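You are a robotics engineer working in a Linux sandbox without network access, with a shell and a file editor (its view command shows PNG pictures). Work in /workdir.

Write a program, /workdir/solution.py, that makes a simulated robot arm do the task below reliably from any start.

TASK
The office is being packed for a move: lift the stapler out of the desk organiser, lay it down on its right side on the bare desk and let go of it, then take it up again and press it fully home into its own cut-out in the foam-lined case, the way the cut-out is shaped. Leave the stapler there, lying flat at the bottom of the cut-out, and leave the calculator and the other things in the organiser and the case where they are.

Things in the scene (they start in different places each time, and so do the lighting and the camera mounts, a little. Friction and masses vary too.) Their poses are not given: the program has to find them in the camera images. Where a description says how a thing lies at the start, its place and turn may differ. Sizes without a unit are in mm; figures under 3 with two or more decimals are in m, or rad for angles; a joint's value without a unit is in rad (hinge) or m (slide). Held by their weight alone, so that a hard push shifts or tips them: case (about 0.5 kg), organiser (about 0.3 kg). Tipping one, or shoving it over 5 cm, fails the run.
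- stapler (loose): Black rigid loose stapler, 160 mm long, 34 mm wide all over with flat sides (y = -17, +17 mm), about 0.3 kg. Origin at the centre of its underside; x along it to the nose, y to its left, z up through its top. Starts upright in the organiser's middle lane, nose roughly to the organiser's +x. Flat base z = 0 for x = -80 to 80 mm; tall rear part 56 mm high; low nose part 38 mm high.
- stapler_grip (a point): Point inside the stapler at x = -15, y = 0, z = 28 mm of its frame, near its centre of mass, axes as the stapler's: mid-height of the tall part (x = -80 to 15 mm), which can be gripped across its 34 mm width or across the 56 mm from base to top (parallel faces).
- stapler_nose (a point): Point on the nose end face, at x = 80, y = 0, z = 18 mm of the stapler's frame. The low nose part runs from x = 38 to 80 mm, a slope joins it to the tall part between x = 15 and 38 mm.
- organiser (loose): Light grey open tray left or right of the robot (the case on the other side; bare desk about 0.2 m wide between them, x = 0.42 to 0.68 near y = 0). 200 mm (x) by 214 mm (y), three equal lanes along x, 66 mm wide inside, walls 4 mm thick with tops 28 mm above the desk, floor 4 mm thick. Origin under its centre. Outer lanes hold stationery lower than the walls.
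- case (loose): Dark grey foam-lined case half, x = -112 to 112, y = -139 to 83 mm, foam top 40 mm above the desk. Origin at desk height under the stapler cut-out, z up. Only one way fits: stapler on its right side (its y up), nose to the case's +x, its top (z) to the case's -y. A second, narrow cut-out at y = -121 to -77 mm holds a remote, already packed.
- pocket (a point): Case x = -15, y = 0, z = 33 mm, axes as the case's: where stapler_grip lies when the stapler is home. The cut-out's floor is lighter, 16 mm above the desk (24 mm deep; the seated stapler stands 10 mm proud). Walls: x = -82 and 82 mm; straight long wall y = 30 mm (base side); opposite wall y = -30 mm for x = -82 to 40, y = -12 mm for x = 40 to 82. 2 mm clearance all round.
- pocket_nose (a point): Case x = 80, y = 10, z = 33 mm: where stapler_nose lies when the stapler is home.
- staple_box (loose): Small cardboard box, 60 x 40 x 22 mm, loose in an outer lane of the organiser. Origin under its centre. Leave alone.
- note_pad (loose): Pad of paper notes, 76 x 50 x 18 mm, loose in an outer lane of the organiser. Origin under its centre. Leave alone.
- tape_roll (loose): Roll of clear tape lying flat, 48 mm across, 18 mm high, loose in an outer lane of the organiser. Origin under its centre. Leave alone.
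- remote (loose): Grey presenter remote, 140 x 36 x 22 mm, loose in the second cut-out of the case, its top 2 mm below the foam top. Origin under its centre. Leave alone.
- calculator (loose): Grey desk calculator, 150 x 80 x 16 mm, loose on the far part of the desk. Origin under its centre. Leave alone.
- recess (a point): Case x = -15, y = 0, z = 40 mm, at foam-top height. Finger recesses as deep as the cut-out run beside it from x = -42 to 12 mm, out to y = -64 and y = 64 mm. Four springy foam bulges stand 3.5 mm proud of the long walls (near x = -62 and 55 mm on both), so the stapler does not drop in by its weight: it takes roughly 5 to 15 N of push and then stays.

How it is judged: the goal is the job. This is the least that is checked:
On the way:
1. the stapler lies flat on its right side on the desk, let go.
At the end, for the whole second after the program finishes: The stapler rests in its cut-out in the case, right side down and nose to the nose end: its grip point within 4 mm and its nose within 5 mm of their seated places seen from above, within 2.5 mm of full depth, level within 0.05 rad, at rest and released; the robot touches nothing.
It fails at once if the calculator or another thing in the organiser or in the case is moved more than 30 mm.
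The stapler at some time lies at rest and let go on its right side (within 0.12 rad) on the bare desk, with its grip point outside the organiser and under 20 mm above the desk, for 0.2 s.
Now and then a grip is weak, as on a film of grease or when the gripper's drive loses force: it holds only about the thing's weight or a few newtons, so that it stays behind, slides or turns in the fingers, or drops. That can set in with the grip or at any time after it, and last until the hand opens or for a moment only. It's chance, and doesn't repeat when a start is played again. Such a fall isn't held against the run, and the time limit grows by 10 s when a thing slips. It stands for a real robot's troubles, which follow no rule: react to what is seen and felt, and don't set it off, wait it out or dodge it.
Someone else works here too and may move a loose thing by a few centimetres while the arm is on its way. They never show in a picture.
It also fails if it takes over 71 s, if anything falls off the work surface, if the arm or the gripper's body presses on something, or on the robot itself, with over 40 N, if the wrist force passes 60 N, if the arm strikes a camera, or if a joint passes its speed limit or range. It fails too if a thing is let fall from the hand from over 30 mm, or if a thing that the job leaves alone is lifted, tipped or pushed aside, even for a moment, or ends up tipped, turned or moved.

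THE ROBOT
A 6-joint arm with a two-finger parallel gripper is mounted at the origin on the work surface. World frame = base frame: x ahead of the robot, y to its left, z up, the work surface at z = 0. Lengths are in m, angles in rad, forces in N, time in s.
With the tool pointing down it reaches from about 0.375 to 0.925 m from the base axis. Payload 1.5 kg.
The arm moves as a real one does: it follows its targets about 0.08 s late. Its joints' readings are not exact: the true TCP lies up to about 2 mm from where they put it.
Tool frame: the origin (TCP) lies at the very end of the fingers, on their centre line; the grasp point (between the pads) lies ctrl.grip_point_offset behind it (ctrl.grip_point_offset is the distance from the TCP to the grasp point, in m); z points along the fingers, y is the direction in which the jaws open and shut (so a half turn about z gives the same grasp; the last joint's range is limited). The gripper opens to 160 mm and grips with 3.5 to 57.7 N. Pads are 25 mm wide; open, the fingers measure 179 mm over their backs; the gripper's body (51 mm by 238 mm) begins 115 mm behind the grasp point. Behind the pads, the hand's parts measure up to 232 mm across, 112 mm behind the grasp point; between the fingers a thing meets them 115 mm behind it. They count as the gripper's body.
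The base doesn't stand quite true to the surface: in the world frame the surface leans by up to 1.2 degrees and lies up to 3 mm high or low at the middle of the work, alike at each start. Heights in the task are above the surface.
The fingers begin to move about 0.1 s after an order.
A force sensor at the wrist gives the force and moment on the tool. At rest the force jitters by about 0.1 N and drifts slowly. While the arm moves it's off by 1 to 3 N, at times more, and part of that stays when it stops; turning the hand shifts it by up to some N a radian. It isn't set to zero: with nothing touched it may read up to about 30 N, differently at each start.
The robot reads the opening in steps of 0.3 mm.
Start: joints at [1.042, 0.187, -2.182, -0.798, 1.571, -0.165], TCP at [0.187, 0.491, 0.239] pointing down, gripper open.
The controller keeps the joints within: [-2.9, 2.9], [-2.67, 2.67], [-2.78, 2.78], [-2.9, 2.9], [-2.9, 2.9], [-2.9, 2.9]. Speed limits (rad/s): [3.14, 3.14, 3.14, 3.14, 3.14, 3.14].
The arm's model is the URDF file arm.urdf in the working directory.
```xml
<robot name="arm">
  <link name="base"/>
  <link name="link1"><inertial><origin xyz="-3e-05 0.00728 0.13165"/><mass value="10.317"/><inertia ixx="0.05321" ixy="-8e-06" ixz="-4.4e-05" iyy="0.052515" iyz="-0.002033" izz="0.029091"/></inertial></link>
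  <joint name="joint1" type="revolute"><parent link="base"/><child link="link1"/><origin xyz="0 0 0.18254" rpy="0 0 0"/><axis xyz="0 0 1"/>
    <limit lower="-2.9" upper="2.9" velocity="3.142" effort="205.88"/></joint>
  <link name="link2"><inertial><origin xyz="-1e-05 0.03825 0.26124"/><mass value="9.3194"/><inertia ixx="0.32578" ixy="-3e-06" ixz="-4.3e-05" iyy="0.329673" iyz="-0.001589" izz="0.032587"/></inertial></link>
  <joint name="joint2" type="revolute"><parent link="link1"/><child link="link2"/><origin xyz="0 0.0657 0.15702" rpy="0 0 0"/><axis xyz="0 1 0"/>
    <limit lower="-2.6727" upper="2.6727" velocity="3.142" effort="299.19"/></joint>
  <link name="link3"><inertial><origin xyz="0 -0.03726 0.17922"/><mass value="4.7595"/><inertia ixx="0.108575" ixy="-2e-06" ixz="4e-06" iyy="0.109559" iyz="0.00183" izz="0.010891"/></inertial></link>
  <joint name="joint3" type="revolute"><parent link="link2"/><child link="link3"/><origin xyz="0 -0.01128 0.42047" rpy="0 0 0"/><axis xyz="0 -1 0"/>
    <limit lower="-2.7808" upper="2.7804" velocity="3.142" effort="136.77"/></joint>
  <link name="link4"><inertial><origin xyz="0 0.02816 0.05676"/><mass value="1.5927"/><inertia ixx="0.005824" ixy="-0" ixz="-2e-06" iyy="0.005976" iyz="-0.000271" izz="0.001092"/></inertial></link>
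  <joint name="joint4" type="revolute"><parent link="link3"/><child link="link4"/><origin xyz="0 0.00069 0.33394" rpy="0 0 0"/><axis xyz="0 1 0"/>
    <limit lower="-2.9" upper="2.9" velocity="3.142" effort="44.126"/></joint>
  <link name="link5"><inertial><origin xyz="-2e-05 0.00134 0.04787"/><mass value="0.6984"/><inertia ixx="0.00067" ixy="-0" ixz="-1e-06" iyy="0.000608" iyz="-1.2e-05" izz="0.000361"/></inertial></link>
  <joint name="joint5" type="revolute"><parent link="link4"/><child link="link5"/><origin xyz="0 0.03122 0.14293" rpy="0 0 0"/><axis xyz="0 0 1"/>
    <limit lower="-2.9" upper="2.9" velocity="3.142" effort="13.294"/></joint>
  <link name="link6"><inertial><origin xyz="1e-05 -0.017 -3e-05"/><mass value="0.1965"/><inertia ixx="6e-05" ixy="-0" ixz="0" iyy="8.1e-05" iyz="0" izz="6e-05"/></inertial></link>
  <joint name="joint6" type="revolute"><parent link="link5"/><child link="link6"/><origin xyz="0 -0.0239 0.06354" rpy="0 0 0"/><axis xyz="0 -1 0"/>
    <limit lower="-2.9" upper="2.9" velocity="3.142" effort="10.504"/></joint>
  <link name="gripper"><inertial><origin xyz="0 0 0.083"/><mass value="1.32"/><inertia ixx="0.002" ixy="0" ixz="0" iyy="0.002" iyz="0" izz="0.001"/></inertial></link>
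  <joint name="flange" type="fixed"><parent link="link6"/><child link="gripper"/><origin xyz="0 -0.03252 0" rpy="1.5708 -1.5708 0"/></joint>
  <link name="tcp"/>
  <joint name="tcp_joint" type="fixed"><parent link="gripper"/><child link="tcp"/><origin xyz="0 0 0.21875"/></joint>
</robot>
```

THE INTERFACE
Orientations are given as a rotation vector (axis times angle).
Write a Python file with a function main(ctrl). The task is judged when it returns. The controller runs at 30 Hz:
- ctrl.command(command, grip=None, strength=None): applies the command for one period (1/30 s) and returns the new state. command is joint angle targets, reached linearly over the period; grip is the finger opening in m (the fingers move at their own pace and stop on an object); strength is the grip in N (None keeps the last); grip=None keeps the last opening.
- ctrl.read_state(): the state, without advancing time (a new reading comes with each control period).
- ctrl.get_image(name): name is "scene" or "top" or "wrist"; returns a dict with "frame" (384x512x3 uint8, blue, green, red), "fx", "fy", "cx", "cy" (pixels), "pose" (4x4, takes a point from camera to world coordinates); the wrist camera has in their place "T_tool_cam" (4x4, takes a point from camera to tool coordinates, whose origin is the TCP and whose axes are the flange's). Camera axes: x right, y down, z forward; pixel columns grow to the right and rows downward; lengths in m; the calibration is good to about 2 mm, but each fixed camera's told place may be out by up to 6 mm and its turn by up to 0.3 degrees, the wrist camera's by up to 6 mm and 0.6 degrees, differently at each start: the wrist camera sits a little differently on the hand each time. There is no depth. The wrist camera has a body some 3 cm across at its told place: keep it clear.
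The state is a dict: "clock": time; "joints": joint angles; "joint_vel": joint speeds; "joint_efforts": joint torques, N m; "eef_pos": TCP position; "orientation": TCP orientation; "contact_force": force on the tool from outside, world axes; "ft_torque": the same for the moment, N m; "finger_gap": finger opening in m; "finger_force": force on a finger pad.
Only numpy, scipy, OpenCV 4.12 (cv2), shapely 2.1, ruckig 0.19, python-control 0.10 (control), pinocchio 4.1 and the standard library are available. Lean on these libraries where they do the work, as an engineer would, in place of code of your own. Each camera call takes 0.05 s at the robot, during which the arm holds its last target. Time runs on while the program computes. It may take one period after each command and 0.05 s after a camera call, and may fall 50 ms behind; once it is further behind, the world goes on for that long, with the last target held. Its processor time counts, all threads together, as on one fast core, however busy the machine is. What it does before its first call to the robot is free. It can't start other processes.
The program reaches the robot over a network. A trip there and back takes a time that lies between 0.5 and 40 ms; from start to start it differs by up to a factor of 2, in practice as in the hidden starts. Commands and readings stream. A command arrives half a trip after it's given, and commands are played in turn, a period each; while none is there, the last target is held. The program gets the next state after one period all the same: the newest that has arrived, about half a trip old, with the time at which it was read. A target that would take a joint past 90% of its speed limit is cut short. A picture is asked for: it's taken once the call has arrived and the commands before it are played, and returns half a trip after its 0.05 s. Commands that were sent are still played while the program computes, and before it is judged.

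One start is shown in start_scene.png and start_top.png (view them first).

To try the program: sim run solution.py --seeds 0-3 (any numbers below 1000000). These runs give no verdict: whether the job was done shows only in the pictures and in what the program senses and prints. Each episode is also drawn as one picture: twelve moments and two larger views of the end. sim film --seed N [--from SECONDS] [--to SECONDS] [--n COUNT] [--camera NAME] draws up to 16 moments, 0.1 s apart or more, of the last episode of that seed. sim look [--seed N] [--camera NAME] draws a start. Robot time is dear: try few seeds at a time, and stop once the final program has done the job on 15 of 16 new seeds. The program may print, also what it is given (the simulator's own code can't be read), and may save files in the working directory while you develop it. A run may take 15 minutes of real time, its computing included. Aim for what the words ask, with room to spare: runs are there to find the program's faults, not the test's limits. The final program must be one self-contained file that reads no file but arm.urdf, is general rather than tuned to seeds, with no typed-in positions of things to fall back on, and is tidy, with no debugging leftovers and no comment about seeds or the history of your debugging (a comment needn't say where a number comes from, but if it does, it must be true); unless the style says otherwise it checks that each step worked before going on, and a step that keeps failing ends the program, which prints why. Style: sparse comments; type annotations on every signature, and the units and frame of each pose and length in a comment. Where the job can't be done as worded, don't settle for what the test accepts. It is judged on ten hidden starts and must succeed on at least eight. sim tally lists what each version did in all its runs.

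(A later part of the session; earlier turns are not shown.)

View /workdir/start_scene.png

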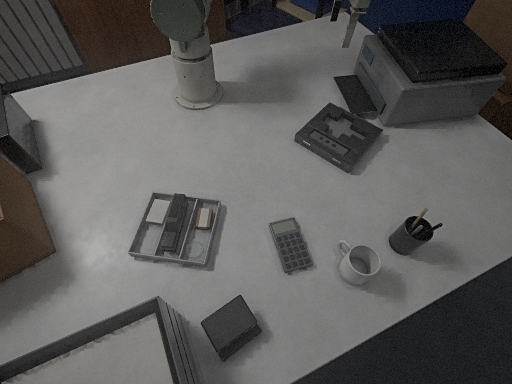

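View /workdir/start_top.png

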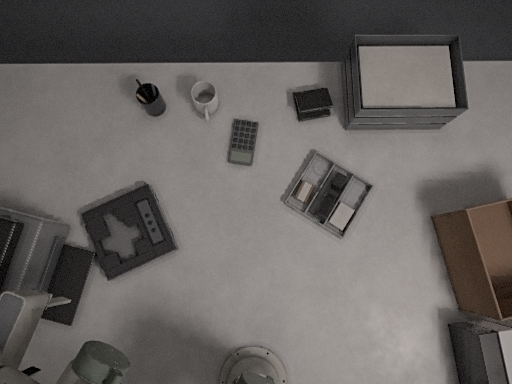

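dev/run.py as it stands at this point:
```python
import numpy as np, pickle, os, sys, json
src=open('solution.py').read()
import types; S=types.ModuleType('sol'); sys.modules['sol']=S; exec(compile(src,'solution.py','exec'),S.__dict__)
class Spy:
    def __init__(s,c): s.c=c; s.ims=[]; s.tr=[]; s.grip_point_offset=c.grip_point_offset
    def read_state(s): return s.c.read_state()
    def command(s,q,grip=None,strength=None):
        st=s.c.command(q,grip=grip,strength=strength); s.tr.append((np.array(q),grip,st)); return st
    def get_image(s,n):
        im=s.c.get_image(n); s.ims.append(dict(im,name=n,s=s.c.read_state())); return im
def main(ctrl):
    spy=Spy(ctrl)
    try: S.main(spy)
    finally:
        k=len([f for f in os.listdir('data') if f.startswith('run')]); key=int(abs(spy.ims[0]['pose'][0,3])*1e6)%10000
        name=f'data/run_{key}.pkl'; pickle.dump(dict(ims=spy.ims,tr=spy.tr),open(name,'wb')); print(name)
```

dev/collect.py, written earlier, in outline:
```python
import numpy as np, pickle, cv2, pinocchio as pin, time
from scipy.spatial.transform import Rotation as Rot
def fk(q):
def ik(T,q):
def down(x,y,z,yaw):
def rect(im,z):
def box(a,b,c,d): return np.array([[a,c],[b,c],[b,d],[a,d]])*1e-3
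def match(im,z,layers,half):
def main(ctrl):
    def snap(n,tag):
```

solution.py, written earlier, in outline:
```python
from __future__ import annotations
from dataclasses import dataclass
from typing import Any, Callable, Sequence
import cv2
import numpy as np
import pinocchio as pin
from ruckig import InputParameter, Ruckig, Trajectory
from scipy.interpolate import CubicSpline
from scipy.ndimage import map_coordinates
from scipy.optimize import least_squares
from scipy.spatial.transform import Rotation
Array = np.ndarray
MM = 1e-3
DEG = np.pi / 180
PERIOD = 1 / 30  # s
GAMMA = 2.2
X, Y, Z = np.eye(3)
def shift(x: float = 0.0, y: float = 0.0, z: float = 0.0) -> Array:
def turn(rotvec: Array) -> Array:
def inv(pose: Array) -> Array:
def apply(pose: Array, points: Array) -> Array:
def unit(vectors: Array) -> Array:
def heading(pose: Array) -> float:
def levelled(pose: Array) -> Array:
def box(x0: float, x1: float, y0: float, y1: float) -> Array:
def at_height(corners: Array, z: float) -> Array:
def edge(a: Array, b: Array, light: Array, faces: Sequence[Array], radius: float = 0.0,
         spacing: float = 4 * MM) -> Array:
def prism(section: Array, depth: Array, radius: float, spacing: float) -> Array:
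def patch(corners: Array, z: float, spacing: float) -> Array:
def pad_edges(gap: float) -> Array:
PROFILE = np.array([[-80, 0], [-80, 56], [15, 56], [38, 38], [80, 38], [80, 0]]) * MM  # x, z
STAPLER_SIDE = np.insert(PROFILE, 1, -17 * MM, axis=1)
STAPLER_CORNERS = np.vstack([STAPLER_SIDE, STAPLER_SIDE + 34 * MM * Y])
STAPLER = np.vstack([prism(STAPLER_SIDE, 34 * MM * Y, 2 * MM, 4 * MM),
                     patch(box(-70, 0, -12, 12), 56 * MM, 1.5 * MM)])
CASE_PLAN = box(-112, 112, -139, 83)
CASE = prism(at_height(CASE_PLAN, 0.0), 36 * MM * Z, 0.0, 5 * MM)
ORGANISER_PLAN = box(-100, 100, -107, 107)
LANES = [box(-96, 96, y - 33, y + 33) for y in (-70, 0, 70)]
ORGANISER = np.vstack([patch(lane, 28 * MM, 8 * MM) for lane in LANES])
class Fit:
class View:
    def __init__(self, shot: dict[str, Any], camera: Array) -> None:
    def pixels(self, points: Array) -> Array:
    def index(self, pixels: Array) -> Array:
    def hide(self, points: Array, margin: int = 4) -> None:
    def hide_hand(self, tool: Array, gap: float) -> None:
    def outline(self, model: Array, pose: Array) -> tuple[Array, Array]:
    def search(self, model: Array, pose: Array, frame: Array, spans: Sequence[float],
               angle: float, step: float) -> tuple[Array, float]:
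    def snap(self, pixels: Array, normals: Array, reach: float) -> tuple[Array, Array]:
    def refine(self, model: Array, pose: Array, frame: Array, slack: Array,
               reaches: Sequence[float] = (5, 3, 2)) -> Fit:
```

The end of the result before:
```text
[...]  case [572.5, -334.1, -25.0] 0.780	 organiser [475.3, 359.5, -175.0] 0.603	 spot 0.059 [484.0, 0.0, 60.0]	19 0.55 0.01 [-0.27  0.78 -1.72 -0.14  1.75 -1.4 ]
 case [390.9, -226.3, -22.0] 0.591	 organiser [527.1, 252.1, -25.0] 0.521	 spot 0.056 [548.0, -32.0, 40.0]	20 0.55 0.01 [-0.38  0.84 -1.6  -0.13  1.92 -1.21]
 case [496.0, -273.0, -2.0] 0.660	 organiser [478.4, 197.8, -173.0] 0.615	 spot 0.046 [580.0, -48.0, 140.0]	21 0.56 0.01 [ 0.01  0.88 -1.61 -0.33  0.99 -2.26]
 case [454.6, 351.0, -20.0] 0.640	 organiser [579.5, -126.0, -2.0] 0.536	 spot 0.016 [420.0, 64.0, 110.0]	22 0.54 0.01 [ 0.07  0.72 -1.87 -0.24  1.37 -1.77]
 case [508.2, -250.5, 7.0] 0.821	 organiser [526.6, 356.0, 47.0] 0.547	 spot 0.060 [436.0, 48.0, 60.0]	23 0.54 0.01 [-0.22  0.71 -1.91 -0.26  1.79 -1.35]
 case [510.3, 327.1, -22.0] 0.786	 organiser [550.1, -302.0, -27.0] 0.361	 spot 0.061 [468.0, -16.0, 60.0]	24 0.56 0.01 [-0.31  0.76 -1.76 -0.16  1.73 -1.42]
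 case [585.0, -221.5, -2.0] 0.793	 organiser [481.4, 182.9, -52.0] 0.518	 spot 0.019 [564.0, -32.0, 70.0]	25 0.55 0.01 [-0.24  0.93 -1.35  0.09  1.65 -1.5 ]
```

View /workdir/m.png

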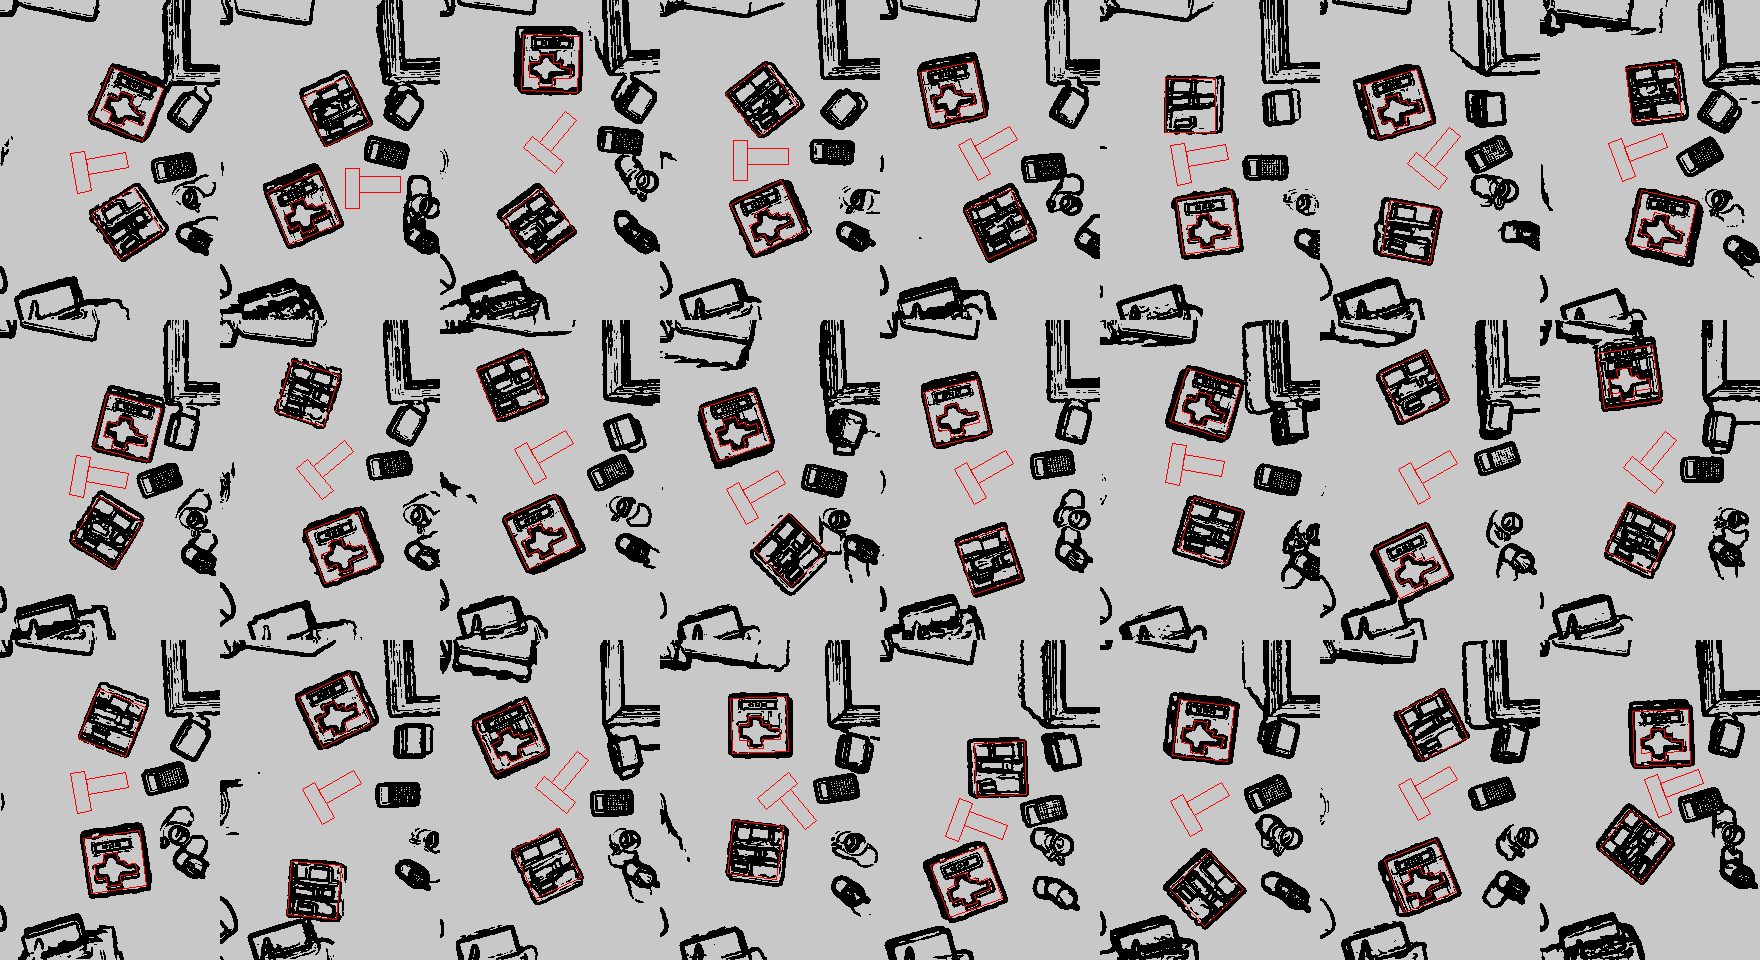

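```bash
cd /workdir; sim run dev/run.py --seeds 1
```

```text
seed 1: stopped at 30.99 s: the force at the wrist passed 60 N (30.99 s, 1.1 s of it while the program computed)
  peaks (forces smoothed over 0.04 s; joint_speed as a share of its limit): {'wrist_N': 60.32, 'joint_speed': 0.51}
  printed:
    DBG case [596.0, -200.0, 0.0, 0.0, 0.0, 22.0] 0.8149001002311707
    DBG organiser [606.8, 252.2, 0.0, 0.0, 0.0, -33.0] 0.4679902493953705
    DBG mount [4.2, -1.7, 0.8, 0.2, 0.1, 0.3] 0.8333333333333334
    DBG org [612.8, 244.7, 5.4, 1.1, 0.3, -33.7] 0.8611111111111112
    DBG st [605.8, 254.3, 9.4, 1.1, 0.4, -35.1] [0.8910228437640172, 0.44050223485423] 0.9855769230769231
    DBG grip 0.033759 49.93416555225849
    DBG held [11.8, -0.4, 27.7, -179.8, -4.2, -0.0] 0.8134328358208955 was [15.0, -0.0, 32.0, -180.0, 0.0, 0.0] 0.033759 49.934004843235016
      6.9 s: lifted
    DBG spot 0.055937998 [420.0, 32.0, 0.0, 0.0, 0.0, 80.0]
    DBG held [11.8, -0.1, 27.0, -179.8, -4.3, -0.1] 0.8333333333333334 was [11.8, -0.4, 27.7, -179.8, -4.2, -0.0] 0.033759 49.93413828313351
    DBG touch [392.8, 37.0, 6.0, 0.0, 0.2, 79.7]
    DBG find [410.3, 38.2, 3.3, 2.7, 0.9, 76.8] 0.5850485665695742 0.7489177489177489
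     17.0 s: laid
    DBG grip 0.056265 49.3427218683064
    DBG held [17.1, -28.2, -7.2, -91.0, 0.9, -0.2] 0.6879432624113475 was [15.0, -28.0, -9.0, -90.0, 0.0, 0.0] 0.056265 49.27384156733751
    DBG held [16.3, -27.8, -3.9, -90.6, 1.7, -0.7] 0.4315068493150685 was [17.1, -28.2, -7.2, -91.0, 0.9, -0.2] 0.056265 49.274114202708006
    DBG case [602.9, -206.2, -1.0, 0.3, -0.8, 22.6] 0.47223569858087144 0.9518072289156626
    DBG pushed True [4.8, -1.3, 9.6, -0.3, -0.6, 0.2] [-13.57310089  11.37289636  35.5338645 ]
    data/run_8703.pkl
seed 1 drawn, picture: /workdir/pics/film_5_1.png
1 run
```

```bash
cd /workdir; cat > dev/rs.py <<'E'
import cv2,numpy as np,pickle,sys
sys.path.insert(0,'dev'); from collect import fk
d=pickle.load(open(sys.argv[1],'rb'))
I=[]
for i in d['ims']:
    if i['name']=='wrist':
        f=i['frame'].copy(); cv2.putText(f,'%d %.1f'%(len(I),i['s']['clock']),(5,20),0,.6,(0,255,255),1); I.append(f)
I=I[1:]; I+=[I[0]*0]*(-len(I)%3)
m=np.vstack([np.hstack(I[k:k+3]) for k in range(0,len(I),3)])
cv2.imwrite('m.png',cv2.resize((255*(m/255)**.7).astype(np.uint8),None,fx=1.3,fy=1.3,interpolation=cv2.INTER_CUBIC))
import matplotlib; matplotlib.use('Agg'); import matplotlib.pyplot as p
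t=np.array([s['clock'] for _,_,s in d['tr']]); F=np.array([s['contact_force'] for _,_,s in d['tr']]); P=np.array([s['eef_pos'] for _,_,s in d['tr']]); C=np.array([fk(q)[:3,3] for q,_,_ in d['tr']])
f,a=p.subplots(4,1,figsize=(18,11),sharex=True); a[0].plot(t,F-F[0]); a[1].plot(t,P[:,2]*1e3,t,C[:,2]*1e3); a[1].set_ylim(0,170); a[2].plot(t,(P-C)*1e3); a[2].set_ylim(-8,8); a[3].plot(t,[s['finger_gap']*1e3 for _,_,s in d['tr']],t,[s['finger_force'] for _,_,s in d['tr']])
for x in a: x.grid()
p.tight_layout(); p.savefig('m2.png',dpi=90)
E
python3 dev/rs.py data/run_8703.pkl; sim film --seed 1 --from 10 --to 17 --n 16
```

View /workdir/m.png

View /workdir/m2.png

View /workdir/pics/film_5_1.png

```text
picture: /workdir/pics/part_0_1.png
```

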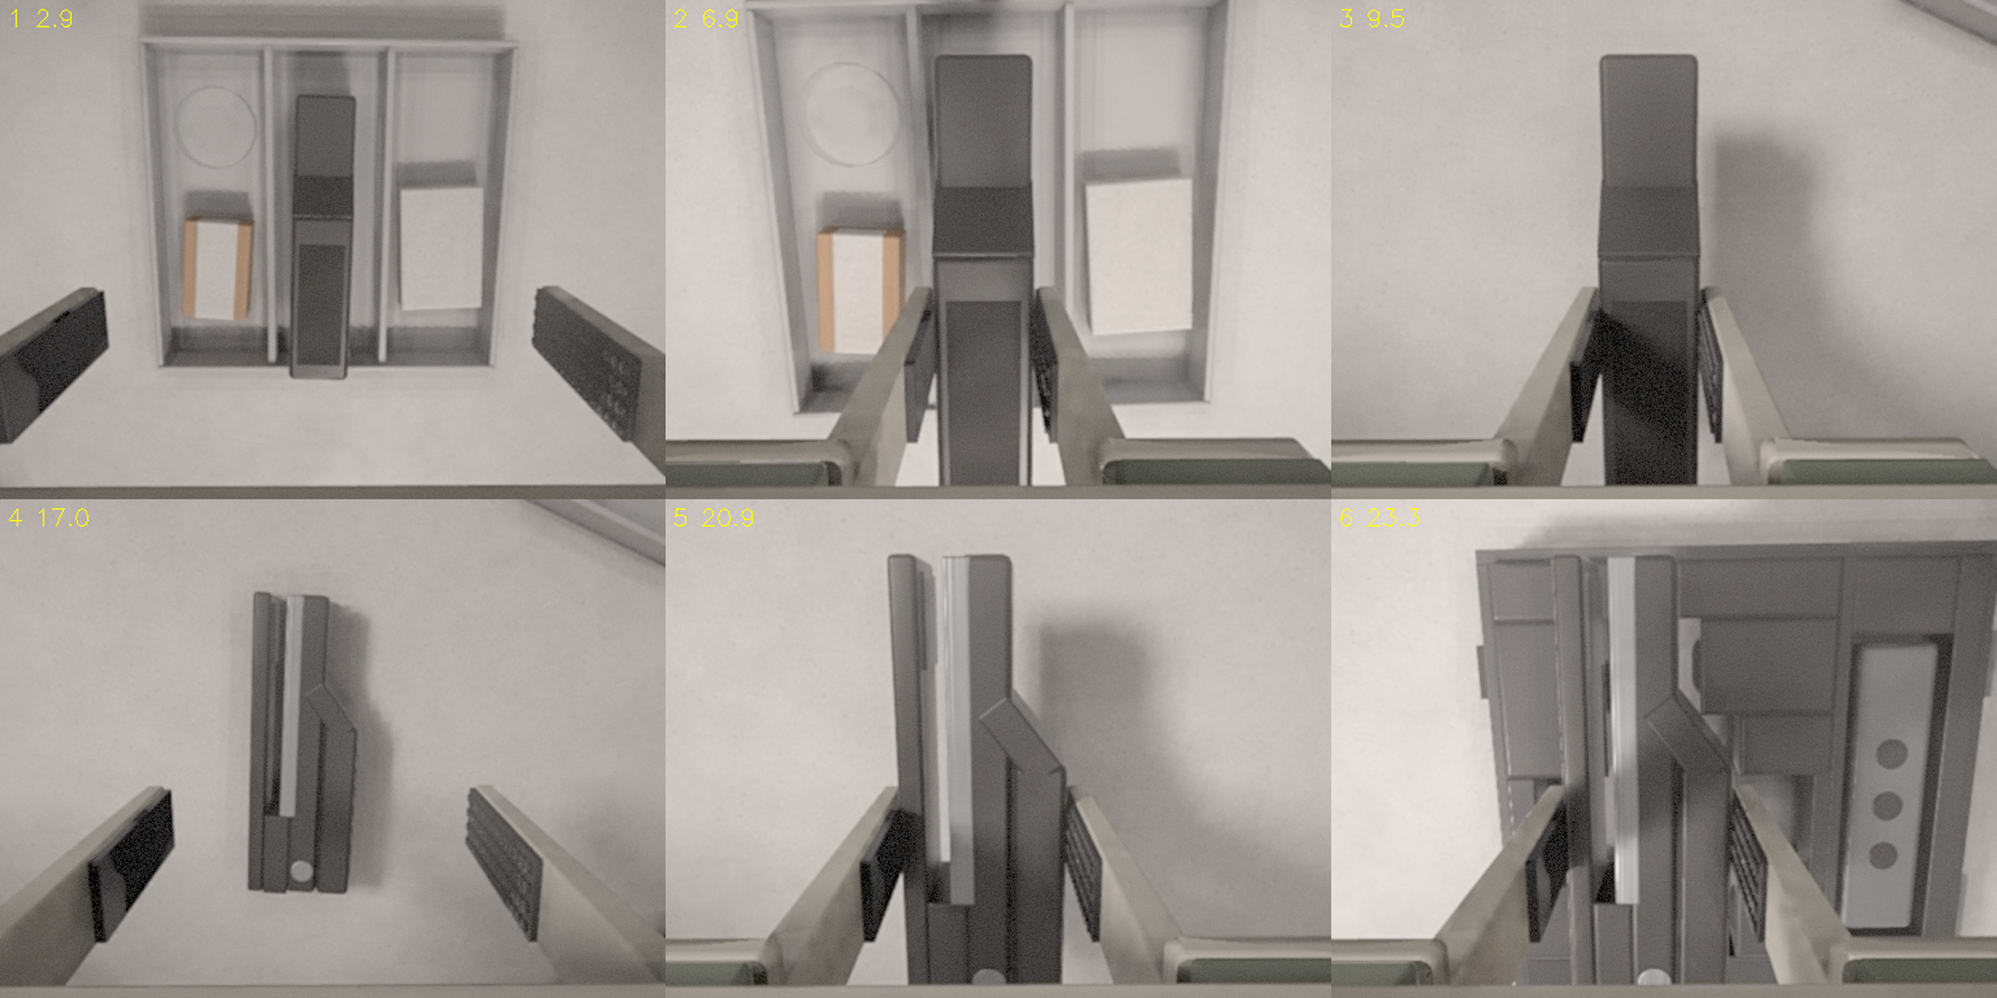

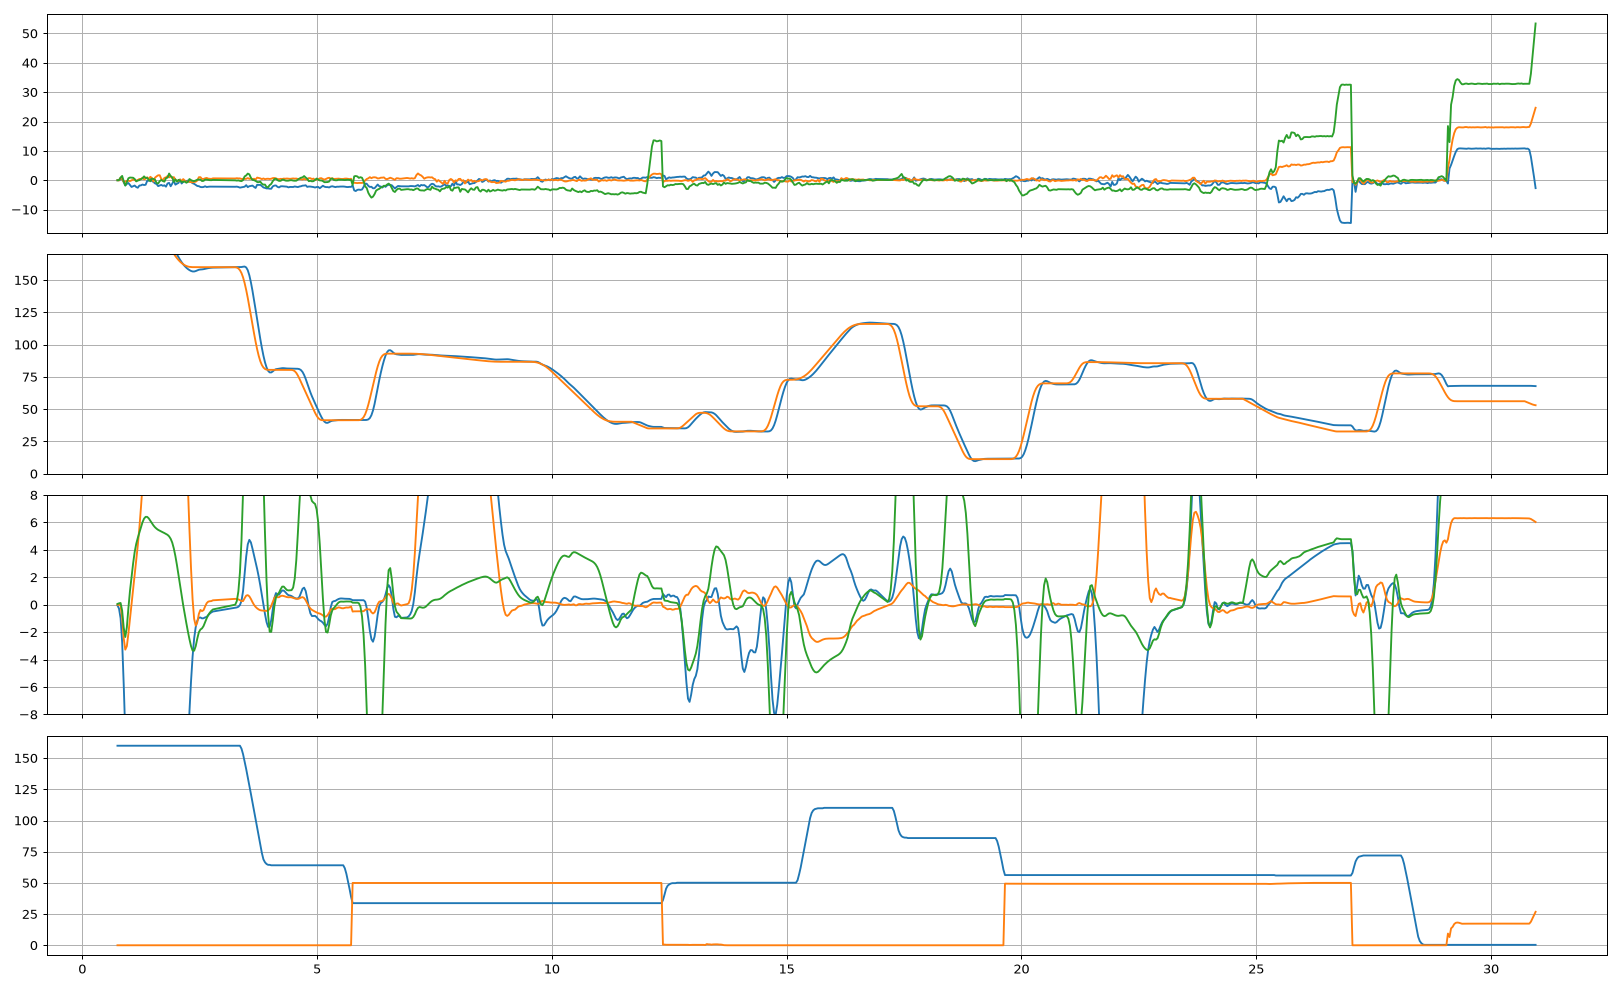

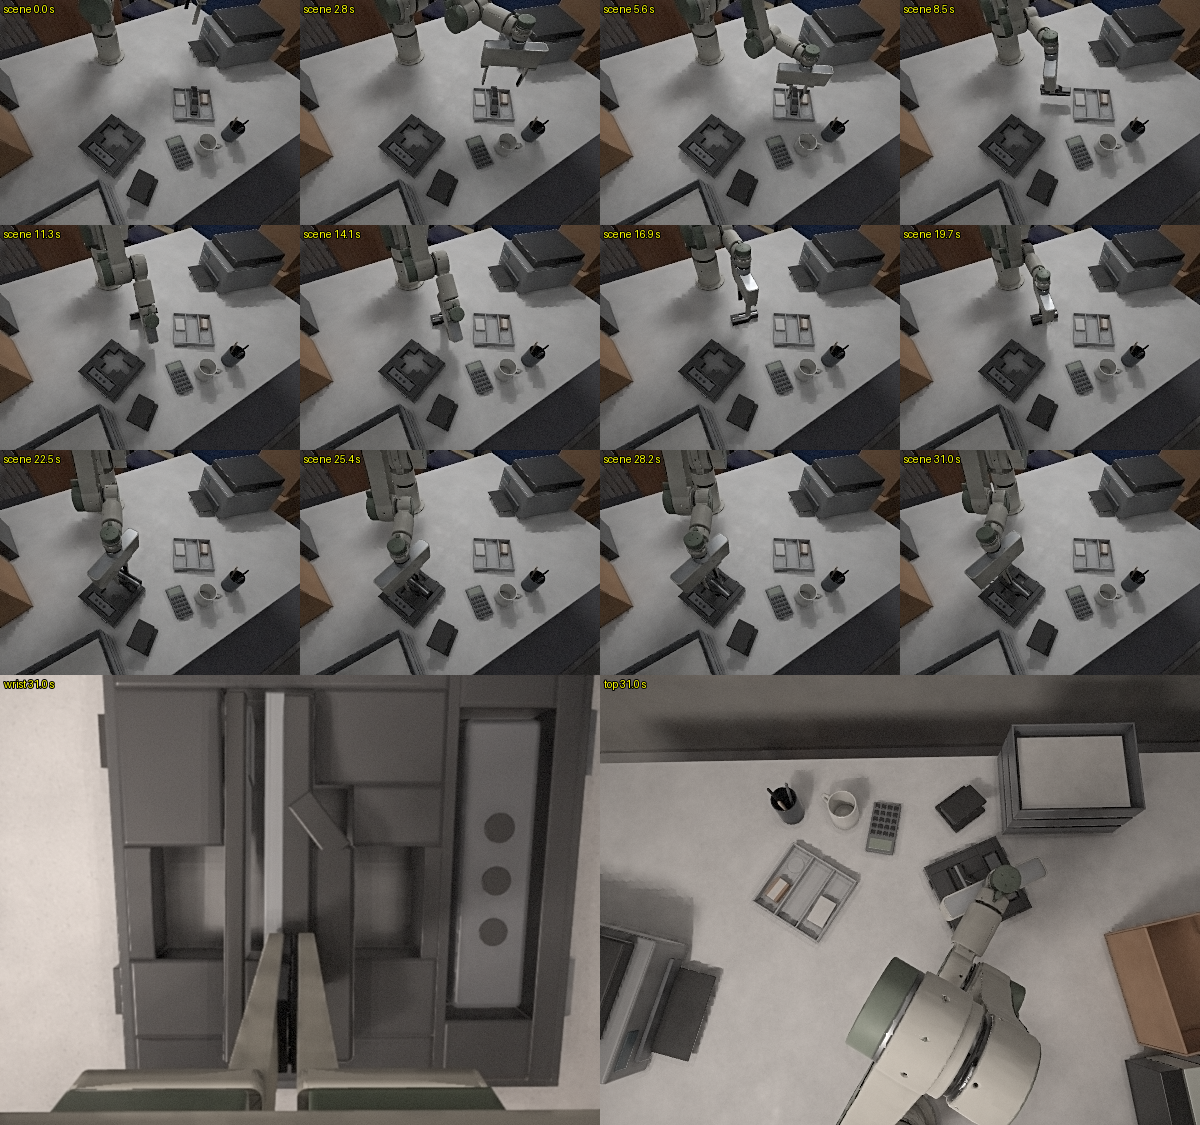

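```bash
cd /workdir; cat > dev/t_side.py <<'E'
import sys; sys.path.insert(0,'.'); sys.path.insert(0,'dev')
from solution import *
from collect import fk
import pickle
d=pickle.load(open('data/run_8703.pkl','rb')); W=[w for w in d['ims'] if w['name']=='wrist']
def se(v): T=np.eye(4); T[:3,:3]=Rotation.from_euler('xyz',v[3:],degrees=True).as_matrix(); T[:3,3]=np.array(v[:3])*MM; return T
mount=W[0]['T_tool_cam']@se([4.2,-1.7,.8,.2,.1,.3]); out=[]
def rect(w,T,plane):
    v=View(w,mount); k=.1; a,b=np.meshgrid(np.arange(-90,90,k),np.arange(-6,62,k) if plane=='s' else np.arange(-22,22,k))
    P=np.stack([a,a*0+17,b],-1) if plane=='s' else np.stack([a,b,a*0+plane],-1)
    r=cv2.remap(np.clip(300*(w['frame']/255)**.7,0,255).astype(np.uint8),v.pixels(apply(T,P*MM)).astype(np.float32),None,cv2.INTER_CUBIC)
    for x in range(-80,81,10): cv2.line(r,(int((x+90)/k),0),(int((x+90)/k),25),(0,0,255)); cv2.putText(r,str(x),(int((x+90)/k),35),0,.5,(0,0,255))
    for y in ((0,10,20,30,38,50,56) if plane=='s' else (-17,0,17)): yy=int((y-b[0,0])/k); cv2.line(r,(0,yy),(110,yy),(0,0,255)); cv2.line(r,(1690,yy),(1800,yy),(0,0,255))
    return r
out.append(rect(W[4],inv(fk(W[4]['s']['joints']))@RIGHT_SIDE.resting(se([410.3,38.2,3.3,1,.5,76.8])),'s'))
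out.append(rect(W[5],se([15,-28,-9,-90,0,0]),'s'))
out.append(rect(W[3],se([15,0,32,180,0,0]),38))
cv2.imwrite('m.png',np.vstack(out))
E
python3 dev/t_side.py
```

View /workdir/m.png

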